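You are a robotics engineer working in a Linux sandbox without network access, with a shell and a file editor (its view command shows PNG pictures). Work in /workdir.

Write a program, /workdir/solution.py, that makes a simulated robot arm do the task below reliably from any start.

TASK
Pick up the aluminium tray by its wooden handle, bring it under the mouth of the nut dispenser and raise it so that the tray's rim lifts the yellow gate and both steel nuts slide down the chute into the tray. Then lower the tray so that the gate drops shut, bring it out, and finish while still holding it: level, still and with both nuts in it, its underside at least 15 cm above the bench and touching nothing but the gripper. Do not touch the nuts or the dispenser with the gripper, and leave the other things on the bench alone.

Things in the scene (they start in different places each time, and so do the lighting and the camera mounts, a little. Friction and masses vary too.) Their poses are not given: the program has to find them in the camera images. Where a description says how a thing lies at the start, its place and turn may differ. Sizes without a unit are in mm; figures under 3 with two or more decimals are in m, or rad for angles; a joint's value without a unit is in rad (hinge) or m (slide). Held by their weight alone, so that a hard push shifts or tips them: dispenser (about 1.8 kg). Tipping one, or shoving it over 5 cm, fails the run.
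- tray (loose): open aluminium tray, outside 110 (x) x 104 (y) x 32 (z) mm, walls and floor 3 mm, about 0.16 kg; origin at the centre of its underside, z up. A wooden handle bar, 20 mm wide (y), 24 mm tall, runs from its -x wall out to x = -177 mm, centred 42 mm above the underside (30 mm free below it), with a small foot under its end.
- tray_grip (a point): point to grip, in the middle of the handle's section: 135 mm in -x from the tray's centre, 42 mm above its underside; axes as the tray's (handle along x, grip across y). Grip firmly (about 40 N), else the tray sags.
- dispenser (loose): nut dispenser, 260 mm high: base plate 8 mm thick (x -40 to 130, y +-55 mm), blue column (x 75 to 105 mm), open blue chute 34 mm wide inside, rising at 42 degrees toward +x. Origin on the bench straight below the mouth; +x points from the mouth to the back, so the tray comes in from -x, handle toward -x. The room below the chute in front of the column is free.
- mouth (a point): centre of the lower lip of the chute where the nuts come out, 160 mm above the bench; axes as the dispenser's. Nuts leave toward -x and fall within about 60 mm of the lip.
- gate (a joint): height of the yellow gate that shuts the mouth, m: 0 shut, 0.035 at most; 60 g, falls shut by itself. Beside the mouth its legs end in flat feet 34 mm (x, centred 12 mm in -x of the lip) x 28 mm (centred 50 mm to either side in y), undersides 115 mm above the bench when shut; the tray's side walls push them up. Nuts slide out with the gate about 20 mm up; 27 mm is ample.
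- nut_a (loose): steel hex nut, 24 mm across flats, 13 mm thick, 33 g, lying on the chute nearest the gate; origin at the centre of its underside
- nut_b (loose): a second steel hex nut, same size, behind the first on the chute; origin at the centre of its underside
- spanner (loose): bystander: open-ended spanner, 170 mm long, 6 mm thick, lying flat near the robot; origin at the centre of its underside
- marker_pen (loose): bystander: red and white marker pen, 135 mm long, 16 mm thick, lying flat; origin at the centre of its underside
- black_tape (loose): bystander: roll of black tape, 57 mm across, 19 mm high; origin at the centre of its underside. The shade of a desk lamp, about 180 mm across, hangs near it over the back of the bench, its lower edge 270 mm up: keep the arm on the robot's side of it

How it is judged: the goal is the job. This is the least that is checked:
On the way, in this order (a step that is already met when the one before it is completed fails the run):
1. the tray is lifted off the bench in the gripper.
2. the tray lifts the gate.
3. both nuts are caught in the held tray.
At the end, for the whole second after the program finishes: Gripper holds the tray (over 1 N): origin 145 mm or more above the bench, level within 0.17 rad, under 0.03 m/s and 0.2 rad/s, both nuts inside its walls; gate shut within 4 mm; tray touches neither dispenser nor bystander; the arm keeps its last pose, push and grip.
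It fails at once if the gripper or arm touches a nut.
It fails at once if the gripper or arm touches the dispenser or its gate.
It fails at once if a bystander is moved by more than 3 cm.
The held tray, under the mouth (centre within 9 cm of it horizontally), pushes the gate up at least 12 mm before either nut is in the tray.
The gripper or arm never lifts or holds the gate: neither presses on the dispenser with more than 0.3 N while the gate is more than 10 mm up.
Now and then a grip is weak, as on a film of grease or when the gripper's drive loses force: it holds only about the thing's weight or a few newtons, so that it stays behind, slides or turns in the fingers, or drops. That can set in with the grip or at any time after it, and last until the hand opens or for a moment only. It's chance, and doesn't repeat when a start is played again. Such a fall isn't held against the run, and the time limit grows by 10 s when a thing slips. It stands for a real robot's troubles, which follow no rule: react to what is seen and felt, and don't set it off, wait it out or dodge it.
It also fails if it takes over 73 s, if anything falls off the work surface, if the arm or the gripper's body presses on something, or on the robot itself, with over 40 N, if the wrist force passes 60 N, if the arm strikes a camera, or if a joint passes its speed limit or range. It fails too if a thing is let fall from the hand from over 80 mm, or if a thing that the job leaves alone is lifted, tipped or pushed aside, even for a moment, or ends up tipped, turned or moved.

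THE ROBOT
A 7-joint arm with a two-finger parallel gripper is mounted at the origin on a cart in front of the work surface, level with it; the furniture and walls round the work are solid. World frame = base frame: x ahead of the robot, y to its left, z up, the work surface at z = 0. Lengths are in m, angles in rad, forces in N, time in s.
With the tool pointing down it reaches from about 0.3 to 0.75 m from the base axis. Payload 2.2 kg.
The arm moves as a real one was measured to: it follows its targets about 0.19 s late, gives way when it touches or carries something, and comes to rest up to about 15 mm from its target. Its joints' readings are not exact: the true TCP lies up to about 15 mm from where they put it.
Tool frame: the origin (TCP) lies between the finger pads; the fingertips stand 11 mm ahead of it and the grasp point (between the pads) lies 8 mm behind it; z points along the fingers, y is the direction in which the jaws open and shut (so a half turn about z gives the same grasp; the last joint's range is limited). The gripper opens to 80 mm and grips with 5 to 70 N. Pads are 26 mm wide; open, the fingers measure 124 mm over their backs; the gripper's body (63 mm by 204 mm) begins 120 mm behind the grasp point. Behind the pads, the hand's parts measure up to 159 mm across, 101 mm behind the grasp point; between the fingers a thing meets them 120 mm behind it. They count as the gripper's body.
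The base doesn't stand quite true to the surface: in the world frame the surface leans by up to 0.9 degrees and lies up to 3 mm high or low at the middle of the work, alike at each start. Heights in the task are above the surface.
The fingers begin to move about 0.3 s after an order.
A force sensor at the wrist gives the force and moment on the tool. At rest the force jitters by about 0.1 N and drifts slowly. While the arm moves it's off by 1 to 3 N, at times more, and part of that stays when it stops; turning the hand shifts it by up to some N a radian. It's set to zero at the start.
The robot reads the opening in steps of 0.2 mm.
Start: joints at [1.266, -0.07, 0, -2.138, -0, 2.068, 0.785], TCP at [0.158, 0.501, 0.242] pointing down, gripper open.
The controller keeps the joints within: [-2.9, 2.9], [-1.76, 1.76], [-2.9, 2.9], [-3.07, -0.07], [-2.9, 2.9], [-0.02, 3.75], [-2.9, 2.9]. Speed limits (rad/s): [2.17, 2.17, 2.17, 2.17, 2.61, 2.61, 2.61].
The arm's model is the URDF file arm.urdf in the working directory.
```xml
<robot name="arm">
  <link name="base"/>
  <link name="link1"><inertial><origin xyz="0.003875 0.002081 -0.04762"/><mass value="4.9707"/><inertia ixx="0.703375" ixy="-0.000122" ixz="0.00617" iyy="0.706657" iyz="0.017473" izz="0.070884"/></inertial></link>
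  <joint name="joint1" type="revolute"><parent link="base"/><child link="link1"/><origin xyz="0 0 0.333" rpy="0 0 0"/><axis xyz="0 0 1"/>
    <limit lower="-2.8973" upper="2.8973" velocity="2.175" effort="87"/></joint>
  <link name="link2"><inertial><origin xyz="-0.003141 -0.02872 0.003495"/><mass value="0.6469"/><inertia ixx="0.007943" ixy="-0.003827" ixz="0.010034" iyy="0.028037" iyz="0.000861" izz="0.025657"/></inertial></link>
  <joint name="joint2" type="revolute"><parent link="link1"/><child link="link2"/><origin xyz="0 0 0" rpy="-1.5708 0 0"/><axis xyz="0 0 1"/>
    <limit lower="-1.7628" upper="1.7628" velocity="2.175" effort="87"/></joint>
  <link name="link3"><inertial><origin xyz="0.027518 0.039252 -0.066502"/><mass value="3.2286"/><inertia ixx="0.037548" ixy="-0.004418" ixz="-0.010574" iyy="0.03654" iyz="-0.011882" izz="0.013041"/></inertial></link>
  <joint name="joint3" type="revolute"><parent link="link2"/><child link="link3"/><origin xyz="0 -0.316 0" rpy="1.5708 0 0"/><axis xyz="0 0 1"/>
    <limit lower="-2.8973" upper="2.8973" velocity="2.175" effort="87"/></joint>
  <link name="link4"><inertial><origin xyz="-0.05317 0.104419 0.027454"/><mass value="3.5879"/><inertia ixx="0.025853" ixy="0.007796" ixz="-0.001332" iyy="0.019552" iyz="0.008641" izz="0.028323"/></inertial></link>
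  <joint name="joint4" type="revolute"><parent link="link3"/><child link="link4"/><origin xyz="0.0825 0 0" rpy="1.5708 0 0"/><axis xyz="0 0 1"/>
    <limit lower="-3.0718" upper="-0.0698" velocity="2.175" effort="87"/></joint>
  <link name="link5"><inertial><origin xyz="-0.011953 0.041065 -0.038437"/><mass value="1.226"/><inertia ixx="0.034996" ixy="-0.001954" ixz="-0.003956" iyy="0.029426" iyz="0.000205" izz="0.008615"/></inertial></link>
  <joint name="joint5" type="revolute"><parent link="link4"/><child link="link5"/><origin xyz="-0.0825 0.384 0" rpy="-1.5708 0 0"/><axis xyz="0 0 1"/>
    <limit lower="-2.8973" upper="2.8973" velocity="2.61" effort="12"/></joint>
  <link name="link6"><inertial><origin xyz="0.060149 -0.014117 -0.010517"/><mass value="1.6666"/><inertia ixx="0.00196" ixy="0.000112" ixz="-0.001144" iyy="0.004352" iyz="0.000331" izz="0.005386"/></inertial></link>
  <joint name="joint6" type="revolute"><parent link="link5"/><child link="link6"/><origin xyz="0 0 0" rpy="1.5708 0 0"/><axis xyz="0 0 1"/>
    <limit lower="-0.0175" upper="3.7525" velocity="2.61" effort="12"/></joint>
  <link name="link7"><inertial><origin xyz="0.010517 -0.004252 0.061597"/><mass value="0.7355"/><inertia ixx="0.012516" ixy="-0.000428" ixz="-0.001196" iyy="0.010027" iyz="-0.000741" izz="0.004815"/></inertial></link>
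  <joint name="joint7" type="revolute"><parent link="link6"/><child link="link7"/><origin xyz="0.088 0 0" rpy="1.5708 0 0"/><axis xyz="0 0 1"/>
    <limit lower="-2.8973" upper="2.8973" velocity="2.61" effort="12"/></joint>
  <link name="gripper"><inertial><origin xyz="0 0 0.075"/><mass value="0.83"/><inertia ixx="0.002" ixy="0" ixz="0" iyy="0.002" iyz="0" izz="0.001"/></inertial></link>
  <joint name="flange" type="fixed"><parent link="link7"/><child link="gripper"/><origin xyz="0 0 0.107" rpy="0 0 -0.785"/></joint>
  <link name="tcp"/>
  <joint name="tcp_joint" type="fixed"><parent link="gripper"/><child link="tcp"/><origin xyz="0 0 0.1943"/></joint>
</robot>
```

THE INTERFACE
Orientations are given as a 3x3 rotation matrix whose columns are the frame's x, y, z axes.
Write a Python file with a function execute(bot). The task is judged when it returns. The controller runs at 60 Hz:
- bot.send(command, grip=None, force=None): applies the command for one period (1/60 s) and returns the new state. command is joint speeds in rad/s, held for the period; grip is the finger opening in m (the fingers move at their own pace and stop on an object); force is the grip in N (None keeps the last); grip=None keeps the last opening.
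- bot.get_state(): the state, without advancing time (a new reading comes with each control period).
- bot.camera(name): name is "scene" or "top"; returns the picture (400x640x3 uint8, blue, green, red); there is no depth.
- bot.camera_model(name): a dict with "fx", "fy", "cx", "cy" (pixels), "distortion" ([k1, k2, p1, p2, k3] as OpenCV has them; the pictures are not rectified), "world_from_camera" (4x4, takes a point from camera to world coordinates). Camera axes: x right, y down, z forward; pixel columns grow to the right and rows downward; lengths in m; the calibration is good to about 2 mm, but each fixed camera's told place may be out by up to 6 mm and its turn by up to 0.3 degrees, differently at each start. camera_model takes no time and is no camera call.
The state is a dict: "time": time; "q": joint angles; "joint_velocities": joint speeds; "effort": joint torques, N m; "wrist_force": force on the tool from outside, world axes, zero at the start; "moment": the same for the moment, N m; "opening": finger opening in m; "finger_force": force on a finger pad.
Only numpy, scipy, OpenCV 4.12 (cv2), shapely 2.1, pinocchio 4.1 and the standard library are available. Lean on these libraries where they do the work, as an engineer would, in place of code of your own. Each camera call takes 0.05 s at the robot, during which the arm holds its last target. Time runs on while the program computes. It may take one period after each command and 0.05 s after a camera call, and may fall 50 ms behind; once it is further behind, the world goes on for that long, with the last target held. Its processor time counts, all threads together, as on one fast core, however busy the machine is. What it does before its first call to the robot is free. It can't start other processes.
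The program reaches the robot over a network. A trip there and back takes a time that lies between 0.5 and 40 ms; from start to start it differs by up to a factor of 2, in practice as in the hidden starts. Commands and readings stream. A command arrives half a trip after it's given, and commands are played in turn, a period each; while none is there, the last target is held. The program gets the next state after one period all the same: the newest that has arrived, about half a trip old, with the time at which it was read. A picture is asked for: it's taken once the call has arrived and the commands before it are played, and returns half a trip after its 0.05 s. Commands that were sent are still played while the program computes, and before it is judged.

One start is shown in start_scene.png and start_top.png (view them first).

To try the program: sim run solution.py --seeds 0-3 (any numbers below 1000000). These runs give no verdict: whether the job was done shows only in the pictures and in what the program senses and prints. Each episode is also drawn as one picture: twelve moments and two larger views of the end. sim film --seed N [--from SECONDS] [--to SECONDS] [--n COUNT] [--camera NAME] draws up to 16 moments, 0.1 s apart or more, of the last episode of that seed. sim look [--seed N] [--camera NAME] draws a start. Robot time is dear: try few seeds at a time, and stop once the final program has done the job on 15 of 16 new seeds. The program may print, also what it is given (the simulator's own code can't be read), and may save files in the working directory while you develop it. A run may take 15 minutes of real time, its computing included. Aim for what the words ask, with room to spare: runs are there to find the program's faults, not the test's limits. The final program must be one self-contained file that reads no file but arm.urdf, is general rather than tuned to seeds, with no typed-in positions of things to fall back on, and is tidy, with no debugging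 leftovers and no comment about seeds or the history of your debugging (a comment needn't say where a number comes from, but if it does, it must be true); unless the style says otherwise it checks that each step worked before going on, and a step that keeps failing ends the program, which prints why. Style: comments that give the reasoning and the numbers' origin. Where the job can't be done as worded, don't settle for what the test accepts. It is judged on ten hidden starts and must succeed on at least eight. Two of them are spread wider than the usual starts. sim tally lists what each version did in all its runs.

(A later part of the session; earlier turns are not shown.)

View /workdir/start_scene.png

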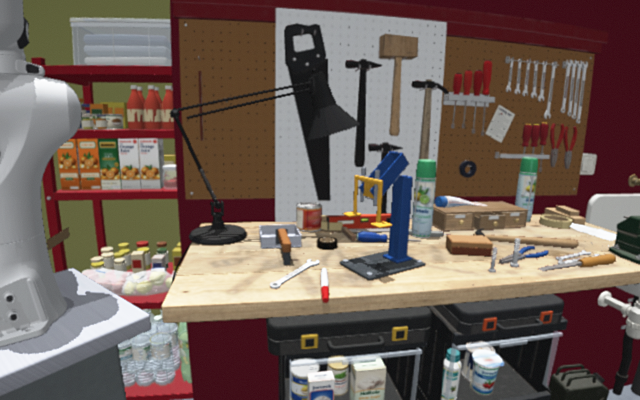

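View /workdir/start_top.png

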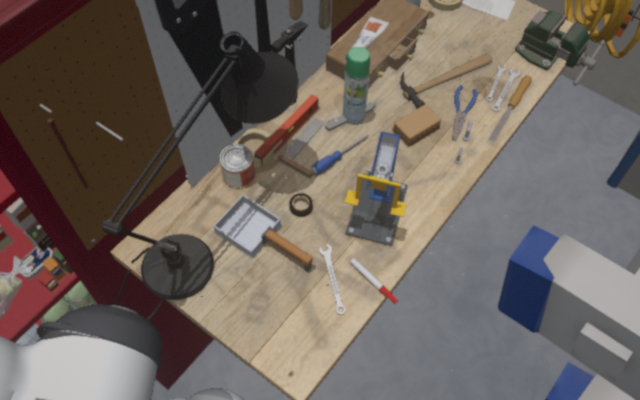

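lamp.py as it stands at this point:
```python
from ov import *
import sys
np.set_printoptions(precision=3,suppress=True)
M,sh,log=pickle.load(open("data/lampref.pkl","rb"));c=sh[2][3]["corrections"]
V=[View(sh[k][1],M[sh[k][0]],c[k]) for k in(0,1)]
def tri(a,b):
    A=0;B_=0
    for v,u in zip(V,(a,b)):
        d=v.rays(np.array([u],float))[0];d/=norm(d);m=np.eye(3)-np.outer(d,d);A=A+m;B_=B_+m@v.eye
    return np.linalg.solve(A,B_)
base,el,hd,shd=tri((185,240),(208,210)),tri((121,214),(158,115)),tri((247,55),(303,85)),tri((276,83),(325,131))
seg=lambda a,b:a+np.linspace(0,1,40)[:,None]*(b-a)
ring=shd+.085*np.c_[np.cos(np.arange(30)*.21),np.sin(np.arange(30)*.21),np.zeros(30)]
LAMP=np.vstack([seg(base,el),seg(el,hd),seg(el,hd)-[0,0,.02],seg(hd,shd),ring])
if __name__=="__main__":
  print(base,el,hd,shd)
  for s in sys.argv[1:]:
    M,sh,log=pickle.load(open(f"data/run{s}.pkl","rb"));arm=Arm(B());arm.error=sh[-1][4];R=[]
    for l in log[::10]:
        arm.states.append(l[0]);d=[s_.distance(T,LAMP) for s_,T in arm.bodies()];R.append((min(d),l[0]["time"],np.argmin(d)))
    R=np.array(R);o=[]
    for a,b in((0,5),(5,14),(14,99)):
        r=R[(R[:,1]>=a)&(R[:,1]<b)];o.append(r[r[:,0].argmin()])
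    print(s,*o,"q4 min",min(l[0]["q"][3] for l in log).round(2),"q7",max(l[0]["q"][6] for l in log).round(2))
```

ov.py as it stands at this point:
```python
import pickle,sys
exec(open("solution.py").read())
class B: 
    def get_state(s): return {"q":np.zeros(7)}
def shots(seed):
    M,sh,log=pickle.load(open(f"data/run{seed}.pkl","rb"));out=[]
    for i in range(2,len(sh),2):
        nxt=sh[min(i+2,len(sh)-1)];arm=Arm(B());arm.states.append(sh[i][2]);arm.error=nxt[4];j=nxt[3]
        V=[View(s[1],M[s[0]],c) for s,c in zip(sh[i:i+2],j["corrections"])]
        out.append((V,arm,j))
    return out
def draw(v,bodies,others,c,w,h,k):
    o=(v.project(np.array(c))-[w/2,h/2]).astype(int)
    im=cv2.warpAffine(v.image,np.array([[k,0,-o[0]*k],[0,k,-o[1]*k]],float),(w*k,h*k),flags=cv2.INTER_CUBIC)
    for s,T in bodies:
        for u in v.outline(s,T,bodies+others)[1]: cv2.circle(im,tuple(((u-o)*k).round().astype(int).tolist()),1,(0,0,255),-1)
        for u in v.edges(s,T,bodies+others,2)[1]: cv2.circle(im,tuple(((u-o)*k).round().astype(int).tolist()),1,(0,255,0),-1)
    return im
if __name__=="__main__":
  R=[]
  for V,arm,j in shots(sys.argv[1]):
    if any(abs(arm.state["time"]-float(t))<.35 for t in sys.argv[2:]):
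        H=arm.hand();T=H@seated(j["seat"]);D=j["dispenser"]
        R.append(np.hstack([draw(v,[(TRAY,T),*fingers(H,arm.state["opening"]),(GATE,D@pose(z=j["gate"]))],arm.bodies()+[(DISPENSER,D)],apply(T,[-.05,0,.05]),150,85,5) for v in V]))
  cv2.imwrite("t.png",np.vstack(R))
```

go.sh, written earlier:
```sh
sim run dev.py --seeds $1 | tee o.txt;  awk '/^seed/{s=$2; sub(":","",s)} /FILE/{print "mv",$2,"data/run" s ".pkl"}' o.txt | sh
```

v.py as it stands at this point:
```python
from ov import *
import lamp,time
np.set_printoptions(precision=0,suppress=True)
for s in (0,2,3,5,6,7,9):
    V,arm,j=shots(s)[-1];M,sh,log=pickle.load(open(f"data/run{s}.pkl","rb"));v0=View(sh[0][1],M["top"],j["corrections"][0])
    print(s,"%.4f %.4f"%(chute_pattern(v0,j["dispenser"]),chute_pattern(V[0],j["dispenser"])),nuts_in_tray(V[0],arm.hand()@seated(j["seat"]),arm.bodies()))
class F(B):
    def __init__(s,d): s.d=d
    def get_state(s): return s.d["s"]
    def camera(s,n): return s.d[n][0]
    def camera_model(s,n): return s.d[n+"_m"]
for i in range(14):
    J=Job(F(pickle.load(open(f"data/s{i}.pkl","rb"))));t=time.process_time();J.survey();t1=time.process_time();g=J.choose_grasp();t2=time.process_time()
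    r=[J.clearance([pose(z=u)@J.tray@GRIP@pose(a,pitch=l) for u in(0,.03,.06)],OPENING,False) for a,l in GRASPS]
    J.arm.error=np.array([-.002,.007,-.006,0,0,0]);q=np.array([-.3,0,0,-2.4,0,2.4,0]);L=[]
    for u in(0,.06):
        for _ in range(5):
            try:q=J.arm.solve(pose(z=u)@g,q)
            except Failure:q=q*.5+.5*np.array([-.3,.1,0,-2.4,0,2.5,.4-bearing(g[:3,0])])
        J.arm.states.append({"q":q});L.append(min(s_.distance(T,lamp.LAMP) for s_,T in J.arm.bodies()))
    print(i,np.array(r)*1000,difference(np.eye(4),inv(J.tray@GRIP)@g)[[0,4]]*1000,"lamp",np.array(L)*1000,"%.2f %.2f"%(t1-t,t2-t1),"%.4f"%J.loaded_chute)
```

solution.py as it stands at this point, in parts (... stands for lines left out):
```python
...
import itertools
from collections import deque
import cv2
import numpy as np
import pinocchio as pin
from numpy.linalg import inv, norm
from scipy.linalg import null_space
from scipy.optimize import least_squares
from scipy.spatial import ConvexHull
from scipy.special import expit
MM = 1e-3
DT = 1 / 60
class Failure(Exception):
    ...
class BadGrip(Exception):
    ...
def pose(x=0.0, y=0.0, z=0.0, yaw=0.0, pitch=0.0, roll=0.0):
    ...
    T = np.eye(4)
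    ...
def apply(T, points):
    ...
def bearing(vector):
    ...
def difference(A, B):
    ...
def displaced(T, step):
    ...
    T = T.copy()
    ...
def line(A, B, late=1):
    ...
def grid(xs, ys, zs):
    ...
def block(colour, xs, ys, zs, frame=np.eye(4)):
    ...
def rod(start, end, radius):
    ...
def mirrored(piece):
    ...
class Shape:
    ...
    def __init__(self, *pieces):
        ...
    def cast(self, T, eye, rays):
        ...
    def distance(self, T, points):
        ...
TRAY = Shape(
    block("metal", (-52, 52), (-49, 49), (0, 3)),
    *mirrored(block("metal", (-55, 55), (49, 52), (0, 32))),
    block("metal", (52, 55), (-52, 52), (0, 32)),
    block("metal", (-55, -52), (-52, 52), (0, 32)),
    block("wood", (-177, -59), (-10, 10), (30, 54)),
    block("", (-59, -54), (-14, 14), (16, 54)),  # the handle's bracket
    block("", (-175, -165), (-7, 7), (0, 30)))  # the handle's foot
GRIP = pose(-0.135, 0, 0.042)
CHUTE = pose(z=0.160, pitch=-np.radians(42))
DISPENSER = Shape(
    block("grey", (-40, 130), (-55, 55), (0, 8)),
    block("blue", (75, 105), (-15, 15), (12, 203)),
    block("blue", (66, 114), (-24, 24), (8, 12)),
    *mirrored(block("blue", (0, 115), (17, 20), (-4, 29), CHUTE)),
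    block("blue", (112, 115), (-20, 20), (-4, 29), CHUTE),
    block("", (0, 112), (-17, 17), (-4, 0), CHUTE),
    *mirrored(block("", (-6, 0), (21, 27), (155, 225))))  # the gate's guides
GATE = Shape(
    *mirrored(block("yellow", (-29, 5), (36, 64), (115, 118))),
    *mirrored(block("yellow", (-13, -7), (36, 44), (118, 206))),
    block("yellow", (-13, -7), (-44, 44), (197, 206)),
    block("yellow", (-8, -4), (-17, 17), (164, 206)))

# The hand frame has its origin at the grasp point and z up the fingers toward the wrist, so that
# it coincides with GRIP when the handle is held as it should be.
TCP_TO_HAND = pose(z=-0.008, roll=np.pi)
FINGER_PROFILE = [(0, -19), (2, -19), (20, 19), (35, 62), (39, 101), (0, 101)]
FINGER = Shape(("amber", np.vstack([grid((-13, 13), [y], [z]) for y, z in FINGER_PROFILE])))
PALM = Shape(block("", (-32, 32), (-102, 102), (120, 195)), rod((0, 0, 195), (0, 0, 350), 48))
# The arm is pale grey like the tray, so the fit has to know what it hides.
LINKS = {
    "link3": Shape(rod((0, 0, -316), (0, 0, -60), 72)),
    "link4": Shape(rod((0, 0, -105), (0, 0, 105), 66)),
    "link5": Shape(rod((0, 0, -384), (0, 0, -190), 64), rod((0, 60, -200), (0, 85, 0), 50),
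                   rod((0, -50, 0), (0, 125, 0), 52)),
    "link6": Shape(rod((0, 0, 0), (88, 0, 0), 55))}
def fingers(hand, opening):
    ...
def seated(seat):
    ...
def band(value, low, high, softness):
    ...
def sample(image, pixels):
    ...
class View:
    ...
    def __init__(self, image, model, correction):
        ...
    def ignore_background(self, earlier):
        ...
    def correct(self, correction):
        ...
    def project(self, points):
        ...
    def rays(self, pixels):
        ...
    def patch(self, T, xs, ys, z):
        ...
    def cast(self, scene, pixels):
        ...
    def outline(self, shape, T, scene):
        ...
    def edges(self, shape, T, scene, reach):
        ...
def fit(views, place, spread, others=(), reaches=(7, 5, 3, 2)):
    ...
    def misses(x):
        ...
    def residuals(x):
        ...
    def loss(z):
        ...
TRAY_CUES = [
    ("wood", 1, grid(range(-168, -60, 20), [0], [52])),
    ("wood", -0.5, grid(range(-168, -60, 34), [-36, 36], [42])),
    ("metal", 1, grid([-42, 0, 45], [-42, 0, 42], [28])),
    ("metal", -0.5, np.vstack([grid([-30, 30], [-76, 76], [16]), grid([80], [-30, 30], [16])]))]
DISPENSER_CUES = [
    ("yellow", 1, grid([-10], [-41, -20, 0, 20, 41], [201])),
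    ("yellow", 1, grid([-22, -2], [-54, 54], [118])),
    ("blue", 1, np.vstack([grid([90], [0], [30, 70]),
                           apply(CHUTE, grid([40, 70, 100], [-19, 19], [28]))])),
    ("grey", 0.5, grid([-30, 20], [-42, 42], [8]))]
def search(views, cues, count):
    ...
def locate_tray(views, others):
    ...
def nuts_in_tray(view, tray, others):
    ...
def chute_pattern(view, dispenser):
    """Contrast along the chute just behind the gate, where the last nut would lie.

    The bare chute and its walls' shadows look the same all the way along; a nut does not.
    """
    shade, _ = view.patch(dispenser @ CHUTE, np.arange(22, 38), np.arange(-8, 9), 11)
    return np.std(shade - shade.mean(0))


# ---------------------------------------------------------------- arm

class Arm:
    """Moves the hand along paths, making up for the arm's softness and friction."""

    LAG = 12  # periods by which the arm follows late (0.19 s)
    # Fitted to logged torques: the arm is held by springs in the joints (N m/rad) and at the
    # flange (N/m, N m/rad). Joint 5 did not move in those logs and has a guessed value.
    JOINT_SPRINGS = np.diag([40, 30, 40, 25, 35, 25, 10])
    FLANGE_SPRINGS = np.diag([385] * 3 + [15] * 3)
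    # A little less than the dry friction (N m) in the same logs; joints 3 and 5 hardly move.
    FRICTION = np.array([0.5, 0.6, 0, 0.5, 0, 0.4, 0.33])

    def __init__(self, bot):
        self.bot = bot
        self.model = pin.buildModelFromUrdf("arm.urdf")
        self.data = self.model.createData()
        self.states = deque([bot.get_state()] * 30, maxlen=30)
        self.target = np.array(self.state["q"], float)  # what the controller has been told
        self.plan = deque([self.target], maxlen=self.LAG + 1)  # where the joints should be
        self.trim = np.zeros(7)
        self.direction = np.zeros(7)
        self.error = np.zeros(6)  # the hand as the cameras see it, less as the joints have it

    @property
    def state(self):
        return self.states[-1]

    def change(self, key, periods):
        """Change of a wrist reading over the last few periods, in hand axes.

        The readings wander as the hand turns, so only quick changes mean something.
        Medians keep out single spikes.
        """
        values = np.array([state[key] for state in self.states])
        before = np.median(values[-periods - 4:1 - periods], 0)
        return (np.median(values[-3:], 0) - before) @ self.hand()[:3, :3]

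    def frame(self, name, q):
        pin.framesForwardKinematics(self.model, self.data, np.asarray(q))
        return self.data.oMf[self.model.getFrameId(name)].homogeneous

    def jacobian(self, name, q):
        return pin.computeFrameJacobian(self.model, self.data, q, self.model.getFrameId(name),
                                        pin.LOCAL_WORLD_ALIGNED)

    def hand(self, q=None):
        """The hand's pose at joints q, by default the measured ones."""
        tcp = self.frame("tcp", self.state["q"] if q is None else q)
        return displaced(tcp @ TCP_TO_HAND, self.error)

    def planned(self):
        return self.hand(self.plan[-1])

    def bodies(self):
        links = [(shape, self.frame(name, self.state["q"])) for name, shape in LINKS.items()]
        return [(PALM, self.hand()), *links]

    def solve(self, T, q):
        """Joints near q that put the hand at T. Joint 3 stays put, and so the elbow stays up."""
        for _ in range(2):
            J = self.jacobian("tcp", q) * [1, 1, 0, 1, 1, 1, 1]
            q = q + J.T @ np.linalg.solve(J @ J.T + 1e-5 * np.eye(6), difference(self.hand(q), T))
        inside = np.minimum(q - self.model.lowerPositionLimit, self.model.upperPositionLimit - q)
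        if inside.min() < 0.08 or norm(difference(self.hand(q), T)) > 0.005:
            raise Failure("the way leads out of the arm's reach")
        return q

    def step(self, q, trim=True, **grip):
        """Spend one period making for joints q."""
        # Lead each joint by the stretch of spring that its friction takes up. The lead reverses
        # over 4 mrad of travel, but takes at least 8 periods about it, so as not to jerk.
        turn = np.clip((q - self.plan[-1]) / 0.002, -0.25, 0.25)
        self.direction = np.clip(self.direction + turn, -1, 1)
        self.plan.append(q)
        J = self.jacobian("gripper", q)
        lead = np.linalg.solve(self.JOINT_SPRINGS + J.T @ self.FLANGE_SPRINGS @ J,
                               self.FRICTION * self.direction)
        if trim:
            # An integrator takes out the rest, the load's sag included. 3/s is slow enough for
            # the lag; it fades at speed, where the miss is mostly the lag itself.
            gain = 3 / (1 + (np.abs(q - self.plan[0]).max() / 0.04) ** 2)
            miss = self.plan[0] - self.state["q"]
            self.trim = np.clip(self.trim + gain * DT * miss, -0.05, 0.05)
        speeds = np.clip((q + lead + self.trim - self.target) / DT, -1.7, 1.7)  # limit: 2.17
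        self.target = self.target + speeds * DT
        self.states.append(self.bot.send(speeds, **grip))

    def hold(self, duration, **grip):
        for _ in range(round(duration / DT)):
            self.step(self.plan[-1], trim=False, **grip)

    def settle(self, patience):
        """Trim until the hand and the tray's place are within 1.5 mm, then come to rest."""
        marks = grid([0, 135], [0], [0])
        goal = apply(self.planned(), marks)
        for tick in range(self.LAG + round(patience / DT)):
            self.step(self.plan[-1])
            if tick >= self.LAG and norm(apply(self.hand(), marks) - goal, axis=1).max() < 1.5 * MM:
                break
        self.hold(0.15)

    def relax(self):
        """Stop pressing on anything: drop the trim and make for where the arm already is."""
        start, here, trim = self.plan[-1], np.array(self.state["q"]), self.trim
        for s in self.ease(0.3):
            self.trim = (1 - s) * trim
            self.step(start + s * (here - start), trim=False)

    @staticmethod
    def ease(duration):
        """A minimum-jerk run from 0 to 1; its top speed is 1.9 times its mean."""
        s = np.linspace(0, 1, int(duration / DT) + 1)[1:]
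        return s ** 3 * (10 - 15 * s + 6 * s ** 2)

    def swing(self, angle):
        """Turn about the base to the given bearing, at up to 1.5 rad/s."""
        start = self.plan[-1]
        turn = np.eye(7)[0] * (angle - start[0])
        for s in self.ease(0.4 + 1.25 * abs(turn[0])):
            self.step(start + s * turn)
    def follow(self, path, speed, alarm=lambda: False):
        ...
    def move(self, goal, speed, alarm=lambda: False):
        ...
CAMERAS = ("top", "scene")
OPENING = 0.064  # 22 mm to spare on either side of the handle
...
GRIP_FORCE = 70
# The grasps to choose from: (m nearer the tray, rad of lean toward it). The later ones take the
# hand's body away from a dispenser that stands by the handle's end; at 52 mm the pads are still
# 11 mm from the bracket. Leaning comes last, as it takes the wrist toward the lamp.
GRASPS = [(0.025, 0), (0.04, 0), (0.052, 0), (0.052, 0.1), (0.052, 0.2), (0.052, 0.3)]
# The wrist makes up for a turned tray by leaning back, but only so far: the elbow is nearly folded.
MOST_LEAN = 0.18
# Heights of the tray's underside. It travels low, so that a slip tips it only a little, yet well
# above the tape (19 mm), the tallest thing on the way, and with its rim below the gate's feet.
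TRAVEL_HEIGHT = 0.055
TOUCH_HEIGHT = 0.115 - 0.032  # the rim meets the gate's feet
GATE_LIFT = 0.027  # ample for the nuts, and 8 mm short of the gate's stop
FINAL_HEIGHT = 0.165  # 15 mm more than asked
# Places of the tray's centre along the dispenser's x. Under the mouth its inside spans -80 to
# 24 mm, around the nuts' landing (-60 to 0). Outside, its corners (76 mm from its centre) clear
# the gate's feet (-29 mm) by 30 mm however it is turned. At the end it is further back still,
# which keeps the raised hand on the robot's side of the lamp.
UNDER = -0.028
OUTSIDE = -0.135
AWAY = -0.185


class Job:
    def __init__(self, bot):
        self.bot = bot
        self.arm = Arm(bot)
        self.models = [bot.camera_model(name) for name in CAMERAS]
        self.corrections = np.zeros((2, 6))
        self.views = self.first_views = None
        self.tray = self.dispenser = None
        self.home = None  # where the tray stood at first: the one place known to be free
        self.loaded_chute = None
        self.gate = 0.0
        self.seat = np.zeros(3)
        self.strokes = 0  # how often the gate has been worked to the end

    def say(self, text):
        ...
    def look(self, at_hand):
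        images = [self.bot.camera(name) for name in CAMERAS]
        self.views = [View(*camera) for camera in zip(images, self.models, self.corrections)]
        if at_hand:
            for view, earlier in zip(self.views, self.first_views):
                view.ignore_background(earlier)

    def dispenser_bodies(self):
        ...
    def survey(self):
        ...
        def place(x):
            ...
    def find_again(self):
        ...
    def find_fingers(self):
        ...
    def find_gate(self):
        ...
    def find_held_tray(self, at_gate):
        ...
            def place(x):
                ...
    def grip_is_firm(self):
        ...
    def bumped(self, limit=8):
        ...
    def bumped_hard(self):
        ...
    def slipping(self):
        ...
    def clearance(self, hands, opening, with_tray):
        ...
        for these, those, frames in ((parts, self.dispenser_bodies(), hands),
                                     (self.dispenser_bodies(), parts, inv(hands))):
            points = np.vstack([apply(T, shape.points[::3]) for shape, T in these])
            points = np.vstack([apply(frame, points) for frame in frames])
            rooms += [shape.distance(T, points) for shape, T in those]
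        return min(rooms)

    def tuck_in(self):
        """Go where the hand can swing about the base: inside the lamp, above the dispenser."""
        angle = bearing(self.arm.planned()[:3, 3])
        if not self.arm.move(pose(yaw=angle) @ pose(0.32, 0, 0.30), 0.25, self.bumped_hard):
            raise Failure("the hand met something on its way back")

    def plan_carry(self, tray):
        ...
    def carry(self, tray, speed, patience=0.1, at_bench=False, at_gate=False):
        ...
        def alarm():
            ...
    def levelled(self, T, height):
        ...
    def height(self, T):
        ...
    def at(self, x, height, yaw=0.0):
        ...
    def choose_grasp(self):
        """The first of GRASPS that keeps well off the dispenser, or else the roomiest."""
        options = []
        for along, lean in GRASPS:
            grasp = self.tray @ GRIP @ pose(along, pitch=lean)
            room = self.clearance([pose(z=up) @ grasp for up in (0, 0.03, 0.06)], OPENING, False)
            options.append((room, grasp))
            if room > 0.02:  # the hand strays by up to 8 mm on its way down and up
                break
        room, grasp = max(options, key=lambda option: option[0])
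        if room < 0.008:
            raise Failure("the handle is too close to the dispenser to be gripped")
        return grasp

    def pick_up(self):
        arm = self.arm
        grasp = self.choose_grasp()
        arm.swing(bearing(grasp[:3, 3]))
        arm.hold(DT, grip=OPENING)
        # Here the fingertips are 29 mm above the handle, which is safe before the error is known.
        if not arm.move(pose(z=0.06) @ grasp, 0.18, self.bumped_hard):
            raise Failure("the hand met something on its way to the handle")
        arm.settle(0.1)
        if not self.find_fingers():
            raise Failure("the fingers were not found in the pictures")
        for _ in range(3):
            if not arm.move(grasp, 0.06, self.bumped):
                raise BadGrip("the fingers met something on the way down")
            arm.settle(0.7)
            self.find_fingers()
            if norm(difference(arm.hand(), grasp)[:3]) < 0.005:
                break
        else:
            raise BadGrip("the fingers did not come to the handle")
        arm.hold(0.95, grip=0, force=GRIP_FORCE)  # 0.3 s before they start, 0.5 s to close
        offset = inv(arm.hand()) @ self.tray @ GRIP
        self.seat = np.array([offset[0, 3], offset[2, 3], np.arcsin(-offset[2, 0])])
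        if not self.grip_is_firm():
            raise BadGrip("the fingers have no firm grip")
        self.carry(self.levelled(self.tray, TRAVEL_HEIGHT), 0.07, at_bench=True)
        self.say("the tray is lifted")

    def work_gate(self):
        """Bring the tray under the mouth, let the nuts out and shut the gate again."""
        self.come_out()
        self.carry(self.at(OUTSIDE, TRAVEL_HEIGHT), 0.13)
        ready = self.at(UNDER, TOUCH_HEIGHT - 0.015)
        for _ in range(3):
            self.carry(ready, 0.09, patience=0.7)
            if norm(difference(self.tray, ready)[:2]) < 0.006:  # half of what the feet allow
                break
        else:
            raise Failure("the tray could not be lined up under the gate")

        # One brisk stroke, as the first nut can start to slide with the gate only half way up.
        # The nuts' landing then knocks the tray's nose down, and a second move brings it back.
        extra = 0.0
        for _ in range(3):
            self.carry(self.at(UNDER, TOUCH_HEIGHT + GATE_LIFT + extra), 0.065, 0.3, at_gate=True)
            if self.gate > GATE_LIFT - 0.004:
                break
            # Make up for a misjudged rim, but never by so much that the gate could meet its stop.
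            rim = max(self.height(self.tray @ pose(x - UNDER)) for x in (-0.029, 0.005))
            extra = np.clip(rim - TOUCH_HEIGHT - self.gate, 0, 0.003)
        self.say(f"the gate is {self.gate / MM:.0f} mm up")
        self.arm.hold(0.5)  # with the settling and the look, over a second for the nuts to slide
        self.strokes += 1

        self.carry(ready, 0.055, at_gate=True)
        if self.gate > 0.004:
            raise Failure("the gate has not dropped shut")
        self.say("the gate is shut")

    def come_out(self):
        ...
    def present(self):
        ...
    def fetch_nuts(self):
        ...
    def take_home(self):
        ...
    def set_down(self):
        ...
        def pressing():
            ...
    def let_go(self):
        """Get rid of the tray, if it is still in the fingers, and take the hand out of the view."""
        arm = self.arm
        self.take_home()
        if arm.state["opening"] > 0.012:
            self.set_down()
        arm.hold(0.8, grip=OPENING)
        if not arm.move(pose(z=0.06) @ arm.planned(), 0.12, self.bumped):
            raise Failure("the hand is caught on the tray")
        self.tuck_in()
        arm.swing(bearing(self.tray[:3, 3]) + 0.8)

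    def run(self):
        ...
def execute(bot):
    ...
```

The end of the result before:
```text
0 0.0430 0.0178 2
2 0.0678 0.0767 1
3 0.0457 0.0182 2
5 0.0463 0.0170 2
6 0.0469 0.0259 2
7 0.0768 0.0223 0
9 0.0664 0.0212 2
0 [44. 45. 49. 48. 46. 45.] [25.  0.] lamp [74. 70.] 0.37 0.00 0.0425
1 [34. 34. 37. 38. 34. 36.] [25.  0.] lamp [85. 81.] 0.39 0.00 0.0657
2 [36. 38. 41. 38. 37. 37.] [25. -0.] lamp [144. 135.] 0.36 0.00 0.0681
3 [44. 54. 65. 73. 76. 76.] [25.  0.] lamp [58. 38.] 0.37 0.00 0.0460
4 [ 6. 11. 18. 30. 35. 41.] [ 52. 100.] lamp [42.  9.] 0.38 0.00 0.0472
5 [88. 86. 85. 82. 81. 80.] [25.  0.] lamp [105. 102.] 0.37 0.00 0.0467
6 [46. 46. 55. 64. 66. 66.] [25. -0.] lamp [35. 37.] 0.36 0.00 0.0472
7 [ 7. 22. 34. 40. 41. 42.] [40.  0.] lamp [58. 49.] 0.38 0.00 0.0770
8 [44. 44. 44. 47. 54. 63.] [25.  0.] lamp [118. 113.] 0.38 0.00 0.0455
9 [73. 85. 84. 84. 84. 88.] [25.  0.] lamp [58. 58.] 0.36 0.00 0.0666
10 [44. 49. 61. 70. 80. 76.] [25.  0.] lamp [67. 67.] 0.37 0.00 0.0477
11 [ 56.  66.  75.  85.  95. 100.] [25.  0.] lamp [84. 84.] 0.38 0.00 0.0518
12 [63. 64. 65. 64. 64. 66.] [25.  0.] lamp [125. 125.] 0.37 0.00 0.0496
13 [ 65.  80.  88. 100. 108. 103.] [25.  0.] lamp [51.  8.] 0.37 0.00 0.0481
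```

```bash
cd /workdir; python3 - <<'E'
s=open("solution.py").read()
def rep(a,b,n=1):
    global s
    assert s.count(a)==n,(a,s.count(a)); s=s.replace(a,b)
def between(a,b,new):
    global s
    i=s.index(a);j=s.index(b,i);s=s[:i]+new+s[j:]
rep('''np.arange(22, 38), np.arange(-8, 9), 11)
    return np.std(shade - shade.mean(0))''','''np.arange(23, 38), np.arange(-8, 9), 11)
    return np.median(np.abs(shade[:-6] - 2 * shade[3:-3] + shade[6:]).mean(0))''')
rep("(120, 195)), rod((0, 0, 195)","(120, 190)), rod((0, 0, 190)")
rep('''# above the tape (19 mm), the tallest thing on the way, and with its rim below the gate's feet.
TRAVEL_HEIGHT = 0.055''','''# above the tape (19 mm), the tallest thing on the way, and with its rim below the gate's feet.
TRAVEL_HEIGHT = 0.048''')
rep('''FINAL_HEIGHT = 0.165  # 15 mm more than asked
''','''FINAL_HEIGHT = 0.165  # 15 mm more than asked
# Over the handle the hand rises no more than this: the fingertips then clear the handle by 13 mm,
# and the top of the hand's body (276 mm) only just comes up to the lamp's shade.
HOP = 0.044
''')
rep("for up in (0, 0.03, 0.06)], OPENING, False)","for up in (0, HOP)], OPENING, False)")
between("        # Here the fingertips are 29 mm","        for _ in range(3):\n            if not arm.move(grasp",'''        if not arm.move(self.stand_off(grasp), 0.18, self.bumped_hard):
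            raise Failure("the hand met something on its way to the handle")
        arm.settle(0.1)
        if not self.find_fingers():
            raise Failure("the fingers were not found in the pictures")
        if not arm.move(pose(z=HOP) @ grasp, 0.08, self.bumped):
            raise Failure("the hand met something over the handle")
        arm.settle(0.1)
''')
rep('''    def tuck_in(self):''','''    @staticmethod
    def stand_off(grasp):
        """Above a grasp and toward the robot: clear of things before the hand's error is known."""
        inward = -grasp[:2, 3] / norm(grasp[:2, 3])
        return pose(*0.05 * inward, 0.065) @ grasp

    def tuck_in(self):''')
rep('''        if not arm.move(pose(z=0.06) @ arm.planned(), 0.12, self.bumped):
            raise Failure("the hand is caught on the tray")
''','''        here = arm.planned()
        for goal in (pose(z=HOP) @ here, self.stand_off(here)):
            if not arm.move(goal, 0.12, self.bumped):
                raise Failure("the hand is caught on something")
''')
open("solution.py","w").write(s)
E
sed -i 's/for u in(0,.06)/for u in(0,.048)/; s/for u in(0,.03,.06)/for u in(0,.044)/' v.py; OMP_NUM_THREADS=1 python3 v.py;  cat solution.py rec.py > dev.py; sh go.sh 4,10,11,13 | cut -c1-170; python3 lamp.py 4 10 11 13
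```

```text
0 0.0517 0.0083 2
2 0.0838 0.0285 1
3 0.0751 0.0096 2
5 0.0521 0.0056 2
6 0.0694 0.0112 2
7 0.0884 0.0117 0
9 0.0721 0.0096 2
0 [48. 46. 50. 48. 46. 45.] [25.  0.] lamp [74. 70.] 0.39 0.00 0.0479
1 [34. 34. 34. 35. 34. 36.] [25.  0.] lamp [85. 82.] 0.39 0.00 0.0650
2 [39. 38. 41. 38. 37. 37.] [25. -0.] lamp [144. 138.] 0.36 0.00 0.0849
3 [45. 53. 62. 73. 76. 76.] [25.  0.] lamp [63. 38.] 0.37 0.00 0.0743
4 [ 6. 11. 19. 28. 35. 41.] [ 52. 100.] lamp [42. 20.] 0.39 0.00 0.0599
5 [90. 89. 88. 83. 81. 81.] [25.  0.] lamp [105. 102.] 0.37 0.00 0.0506
6 [49. 46. 55. 64. 66. 66.] [25. -0.] lamp [35. 33.] 0.37 0.00 0.0703
7 [ 7. 22. 34. 40. 41. 42.] [40.  0.] lamp [63. 49.] 0.39 0.00 0.0918
8 [44. 44. 44. 46. 54. 63.] [25.  0.] lamp [118. 116.] 0.38 0.00 0.0582
9 [73. 85. 85. 84. 84. 88.] [25.  0.] lamp [58. 55.] 0.36 0.00 0.0756
10 [44. 52. 59. 71. 78. 79.] [25.  0.] lamp [67. 67.] 0.38 0.00 0.0562
11 [ 56.  66.  76.  84.  92. 103.] [25.  0.] lamp [84. 84.] 0.40 0.00 0.0465
12 [63. 64. 65. 64. 64. 66.] [25.  0.] lamp [125. 125.] 0.38 0.00 0.0710
13 [ 67.  79.  90.  99. 110. 103.] [25.  0.] lamp [51. 14.] 0.38 0.00 0.0739
seed 4: ran (29.38 s, 1.15 s of it while the program computed)
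  peaks (forces smoothed over 0.04 s; joint_speed as a share of its limit): {'wrist_N': 2.8, 'joint_speed': 0.58}
  printed:
       grasp [ 52.   0.   0.   0. 100.  -0.]
       13.1 q 0.77 err [-5.8  7.5 -6.9  3.9  5.9 -0.4] seat [ -48.2   -5.  -104.2] tray [-160.2  141.1   50. ] [  -2.6    7.5 1887. ] gate 0.0
     13.1 s  the tray is lifted
       16.3 q 0.87 err [-7.1  6.5 -5.6  4.8  6.   0.1] seat [-50.1  -2.  -84.9] tray [-138.4   -2.6   50.5] [ 0.5 19.3 -9.1] gate 0.0
       19.2 q 0.79 err [-6.6  6.7 -5.8  5.4  5.6 -0. ] seat [-50.6  -4.6 -95.5] tray [-25.8   1.7  64.8] [ 0.6 -7.9 10.5] gate 0.0
       21.1 q 0.78 err [-5.8  7.  -6.3  6.   5.8 -0.2] seat [-50.2  -2.6 -56.7] tray [-30.4  -0.4 109. ] [ 0.4 37.3 -1.7] gate 27.2
     21.1 s  the gate is 27 mm up
       23.4 q 0.75 err [-6.7  6.8 -5.8  6.6  5.3  0.3] seat [-50.8  -3.5 -62.3] tray [-26.5  -0.7  64.4] [ -2.9  -5.  -11.6] gate 0.4
     23.4 s  the gate is shut
       25.6 q 0.77 err [-7.1  6.1 -5.7  7.3  5.1  1. ] seat [-50.9  -2.8 -64.8] tray [-136.6   -5.4   51.3] [ -6.7 -10.3  -7.2] gate 0.4
       27.9 q 0.93 err [-6.8  6.7 -5.1  7.3  4.8  1.2] seat [-49.9  -3.6 -60.8] tray [-185.9    0.1  164.5] [   0.6    3.6 -561.1] gate 0.4
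     27.9 s  nuts made out in the tray: 1; the chute looks empty
     27.9 s  finished, holding the tray 164 mm up; that both nuts are in it is not confirmed
    FILE data/r145426593.pkl
seed 10: ran (31.1 s, 1.3 s of it while the program computed)
  peaks (forces smoothed over 0.04 s; joint_speed as a share of its limit): {'wrist_N': 3.18, 'joint_speed': 0.58}
  printed:
       grasp [25.  0. -0.  0.  0. -0.]
       13.4 q 0.84 err [-3.8  7.5 -5.   3.7  5.7 -0.4] seat [-26.2   2.7   0.5] tray [-137.2  227.9   51.1] [   0.1   -1.4 1867.3] gate 0.0
     13.4 s  the tray is lifted
       16.6 q 0.70 err [-1.7  8.2 -4.4  5.3  5.8  0.2] seat [-28.4   3.   14. ] tray [-137.4    0.9   47.7] [ 1.3 13.7 -7.2] gate 0.0
       19.4 q 0.74 err [-1.3  8.2 -4.7  6.2  5.5  0.3] seat [-28.5   3.8  22.5] tray [-26.    0.6  65.3] [ 3.8 11.2 -5.2] gate 0.0
       21.3 q 0.64 err [-1.6  8.1 -4.7  6.9  5.5  0.4] seat [-26.6   3.4  72.1] tray [-31.5   0.9 103. ] [ 5.1 52.  -0.9] gate 21.6
       22.5 q 0.66 err [-1.9  8.4 -4.7  7.2  5.3  0.7] seat [-26.6   3.8  72.6] tray [-29.2   0.5 110.8] [ 0.9 -0.1  4.1] gate 29.3
     22.5 s  the gate is 29 mm up
       24.8 q 0.76 err [-1.6  8.3 -4.9  7.9  4.9  1.3] seat [-27.5   4.7  71.7] tray [-28.6   0.2  67.4] [ 0.7 -1.2  4.5] gate -0.0
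     24.8 s  the gate is shut
       27.1 q 0.79 err [-1.3  8.8 -5.3  8.8  4.5  1.4] seat [-27.5   4.7  66.1] tray [-137.1    1.4   50.3] [-0.3 -8.8  6.3] gate -0.0
       29.6 q 0.80 err [-1.4  8.6 -3.2  8.8  4.7  1.6] seat [-26.5   3.3  68.7] tray [-186.2   -2.3  166.1] [   2.1    2.6 -950.4] gate -0.0
     29.6 s  nuts made out in the tray: 1; the chute looks empty
     29.6 s  finished, holding the tray 166 mm up; that both nuts are in it is not confirmed
    FILE data/r158549550.pkl
seed 11: ran (31.37 s, 1.27 s of it while the program computed)
  peaks (forces smoothed over 0.04 s; joint_speed as a share of its limit): {'wrist_N': 2.82, 'joint_speed': 0.65}
  printed:
       grasp [25.  0.  0. -0.  0. -0.]
       13.3 q 0.89 err [-8.   6.4 -6.1  3.2  5.1 -0.6] seat [-23.1   1.9  -4.1] tray [-247.1  183.1   51.8] [  -1.1   -5.5 2139.9] gate 0.0
     13.3 s  the tray is lifted
       16.8 q 0.82 err [-7.3  6.  -5.2  3.8  5.5 -0.6] seat [-24.4   2.3  18.9] tray [-136.7   -1.3   46.6] [ -0.2  23.  -10.6] gate 0.0
       19.6 q 0.75 err [-7.2  6.4 -5.2  5.4  4.7 -0.3] seat [-25.1   2.5  11.6] tray [-26.6   1.1  66.8] [ 4.  -3.5  1.1] gate 0.0
       21.5 q 0.78 err [-6.7  6.2 -5.5  6.3  5.  -0.6] seat [-25.5   2.7  72.6] tray [-32.6   1.  104.2] [ 5.1 60.1  0.9] gate 21.5
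       22.9 q 0.78 err [-6.8  6.5 -5.5  6.8  4.9 -0.3] seat [-25.1   3.6  77.3] tray [-28.8  -0.9 111.1] [-0.   3.3 -5.9] gate 28.5
     22.9 s  the gate is 28 mm up
       25.2 q 0.78 err [-7.   6.4 -5.6  8.2  4.1  0.4] seat [-25.2   3.8  68.1] tray [-27.5   0.8  68.1] [ 1.8 -9.  -0.3] gate -0.4
     25.2 s  the gate is shut
       27.5 q 0.91 err [-6.7  6.4 -5.7  8.6  4.6  1.1] seat [-24.6   3.7  73.6] tray [-136.8    0.7   49.1] [ 0.9  2.1 -0.1] gate -0.4
       29.9 q 0.88 err [-7.6  6.3 -4.4  8.5  5.6  1.6] seat [-23.6   1.5  61.9] tray [-185.6   -3.7  166.3] [   0.6  -12.8 -779.5] gate -0.4
     29.9 s  nuts made out in the tray: 1; the chute looks empty
     29.9 s  finished, holding the tray 166 mm up; that both nuts are in it is not confirmed
    FILE data/r170095285.pkl
seed 13: ran (30.66 s, 1.23 s of it while the program computed)
  peaks (forces smoothed over 0.04 s; joint_speed as a share of its limit): {'wrist_N': 2.98, 'joint_speed': 0.58}
  printed:
       grasp [25. -0.  0.  0.  0.  0.]
       13.1 q 0.81 err [-2.3  7.7 -4.8  4.8  4.7 -4.8] seat [-25.6   0.9  -9.3] tray [-148.6  263.9   51.4] [   0.3  -10.9 1797.6] gate 0.0
     13.1 s  the tray is lifted
       16.2 q 0.84 err [-2.4  7.7 -4.8  6.   4.3 -3.2] seat [-27.2   2.8   3.2] tray [-137.9   -0.8   48.8] [-0.5 11.9 -5. ] gate 0.0
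       19.0 q 0.74 err [-1.9  7.7 -5.   6.7  4.3 -3. ] seat [-27.7   3.4   7.9] tray [-26.3  -0.2  65.6] [ 0.   7.8 -4.7] gate 0.0
       20.9 q 0.68 err [-1.8  7.5 -5.   8.1  4.1 -3.3] seat [-28.4   4.   68.5] tray [-33.3   0.1 105. ] [ 1.2 59.3  0.7] gate 22.8
       22.2 q 0.58 err [-2.4  7.5 -4.9  8.7  4.1 -4.2] seat [-25.7   4.2  90.2] tray [-27.3  -0.3 108.2] [ 1.5 20.7 -0.2] gate 28.7
     22.2 s  the gate is 29 mm up
       24.5 q 0.85 err [-2.   7.6 -4.8  8.9  3.9 -3.5] seat [-26.8   3.7  64.4] tray [-27.4  -0.1  70.8] [  1.9 -26.8   0.4] gate -0.0
     24.5 s  the gate is shut
       26.7 q 0.89 err [-2.5  7.6 -5.1  9.7  3.5 -2.8] seat [-27.1   4.4  64.3] tray [-138.2   -0.3   50.5] [ 2.6 -3.8  1.7] gate -0.0
       29.2 q 0.89 err [-2.4  7.2 -3.7  9.9  2.7 -2.5] seat [-27.2   2.9  62.1] tray [-186.3    0.3  165.5] [   3.3   -0.9 -920.3] gate -0.0
     29.2 s  nuts made out in the tray: 2; the chute looks empty
     29.2 s  finished, holding the tray 165 mm up
    FILE data/r147294012.pkl
seed 4 drawn, picture: /workdir/pics/film_32_4.png
seed 10 drawn, picture: /workdir/pics/film_32_10.png
seed 11 drawn, picture: /workdir/pics/film_32_11.png
seed 13 drawn, picture: /workdir/pics/film_32_13.png
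4 run
[0.501 0.079 0.095] [0.421 0.14  0.34 ] [ 0.699 -0.091  0.416] [ 0.737 -0.137  0.296]
4 [0.081 3.717 0.   ] [0.016 7.917 0.   ] [ 0.027 14.142  0.   ] q4 min -2.63 q7 1.87
10 [0.073 3.05  0.   ] [0.058 7.75  0.   ] [ 0.073 14.133  0.   ] q4 min -2.63 q7 1.98
11 [0.08 3.05 0.  ] [0.08  8.758 0.   ] [ 0.084 14.133  0.   ] q4 min -2.71 q7 2.01
13 [0.076 3.525 0.   ] [0.011 7.725 0.   ] [ 0.037 14.1    0.   ] q4 min -2.66 q7 1.98
```

```bash
cd /workdir; cat > end.py <<'E'
from ov import *
T=[]
for s in sys.argv[1:]:
    M,sh,log=pickle.load(open(f"data/run{s}.pkl","rb"));j=sh[-1][3];arm=Arm(B());arm.states.append(sh[-1][2]);arm.error=sh[-1][4]
    v=View(sh[-2][1],M["top"],j["corrections"][0]);tr=arm.hand()@seated(j["seat"])
    im=draw(v,[],[],apply(tr,[-.01,0,.01]),90,90,4);cv2.putText(im,f"{s}: {nuts_in_tray(v,tr,arm.bodies())}",(5,20),0,.7,(0,0,255),2);T.append(im)
T+=[T[0]*0]*(-len(T)%4);cv2.imwrite("t.png",np.vstack([np.hstack(T[i:i+4]) for i in range(0,len(T),4)]))
E
python3 end.py 4 10 11 13
```

View /workdir/t.png

View /workdir/pics/film_32_10.png

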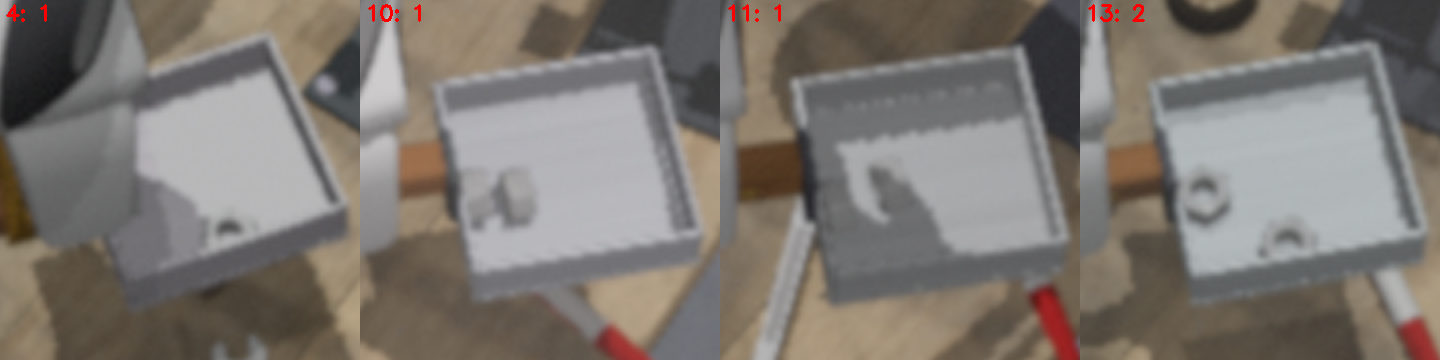

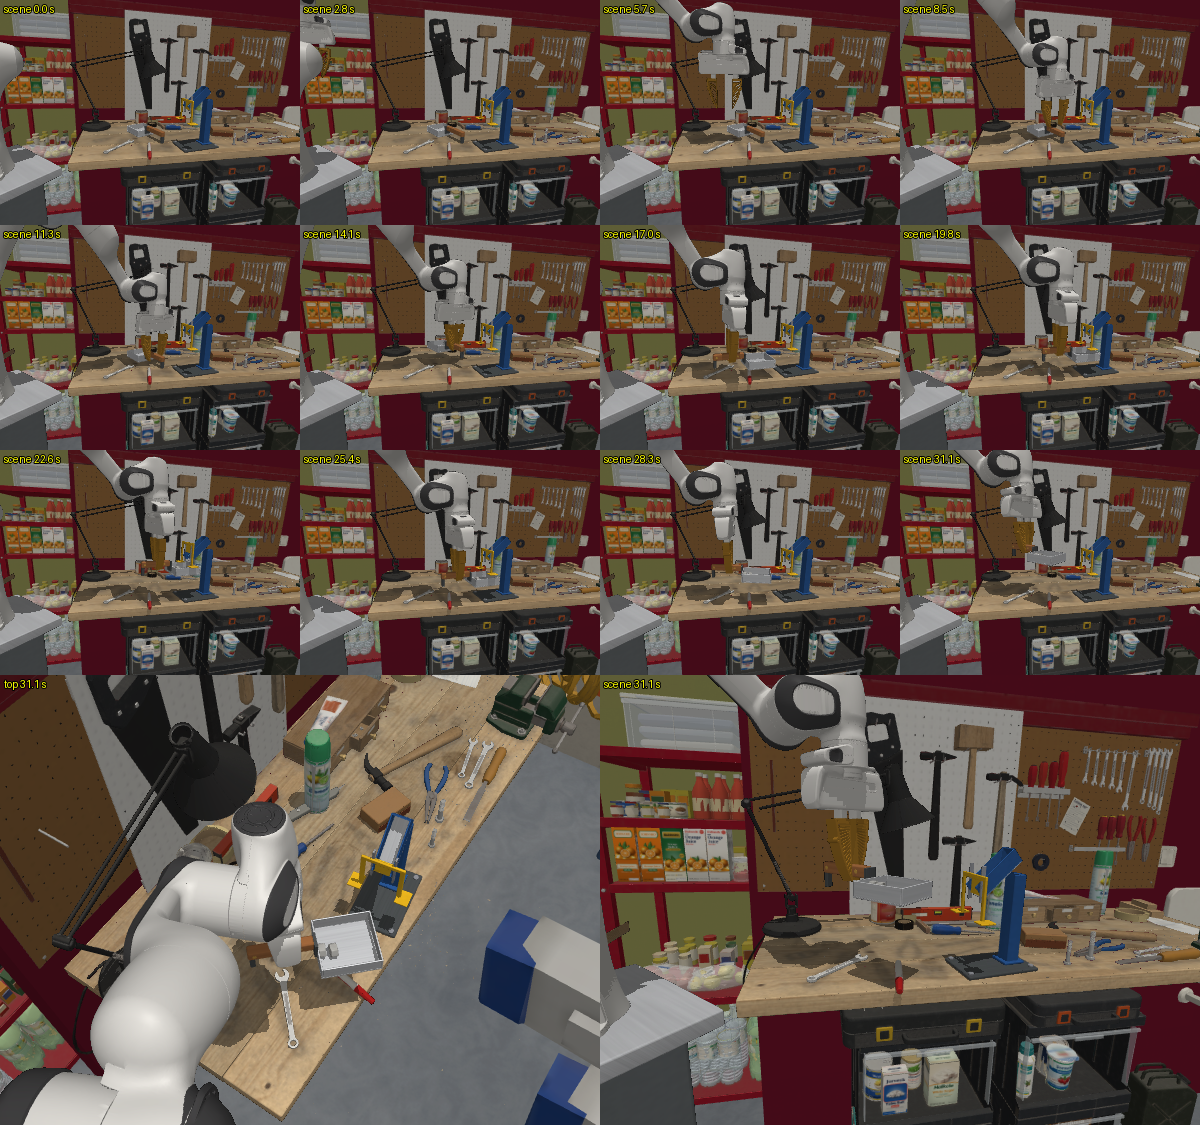

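```bash
cd /workdir; cat > ends.py <<'E'
import cv2,sys,glob,os,numpy as np
T=[]
for s in sys.argv[1:]:
    f=max(glob.glob(f"pics/film_*_{s}.png"),key=os.path.getmtime);im=cv2.resize(cv2.imread(f)[675+150:675+350,250:450],(390,390),interpolation=cv2.INTER_CUBIC);cv2.putText(im,s,(5,22),0,.7,(0,0,255),2);T.append(im)
T+=[T[0]*0]*(-len(T)%4);cv2.imwrite("s.png",np.vstack([np.hstack(T[i:i+4]) for i in range(0,len(T),4)]))
E
python3 ends.py 4 10 11 13
cat > w.py <<'E'
from ov import *
np.set_printoptions(precision=3,suppress=True)
for s in sys.argv[1:]:
    M,sh,log=pickle.load(open(f"data/run{s}.pkl","rb"));arm=Arm(B());t=np.array([l[0]["time"] for l in log]);R=[]
    for i in range(4,len(sh),2):
        D=sh[i][3]["dispenser"];arm.error=sh[i][4];H=inv(D)@arm.hand(sh[i][2]["q"]);T=H@seated(sh[i][3]["seat"])
        if T[0,3]>-.05 and abs(T[1,3])<.02 and T[2,3]<.08:
            k=np.searchsorted(t,sh[i][2]["time"]);L=log[k-8:k+2]
            R.append(np.r_[np.mean([l[0]["wrist_force"] for l in L],0)@D[:3,:3],(np.mean([l[0]["moment"] for l in L],0)@D[:3,:3])[1],-H[2,0]])
    if len(R)>1:print(s,R[-1]-R[0])
E
python3 w.py 0 2 3 4 5 6 7 9 10 11 13
```

View /workdir/s.png

```text
0 [ 0.161 -0.019  0.004  0.346 -0.1  ]
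2 [ 0.479 -0.321 -0.737  0.295 -0.085]
3 [ 0.115 -0.169 -0.489  0.405 -0.122]
4 [ 0.004  0.02  -0.467  0.108 -0.03 ]
5 [-0.387 -0.456 -0.561  0.532 -0.163]
6 [-0.14   0.417 -0.612  0.294 -0.083]
7 [ 0.331  0.306 -0.733  0.103 -0.039]
9 [-0.011  0.273 -0.589  0.321 -0.088]
10 [ 0.257  0.368 -0.317  0.224 -0.061]
11 [ 0.271 -0.224 -1.212  0.217 -0.062]
13 [-0.213  0.035 -0.884  0.285 -0.091]
```

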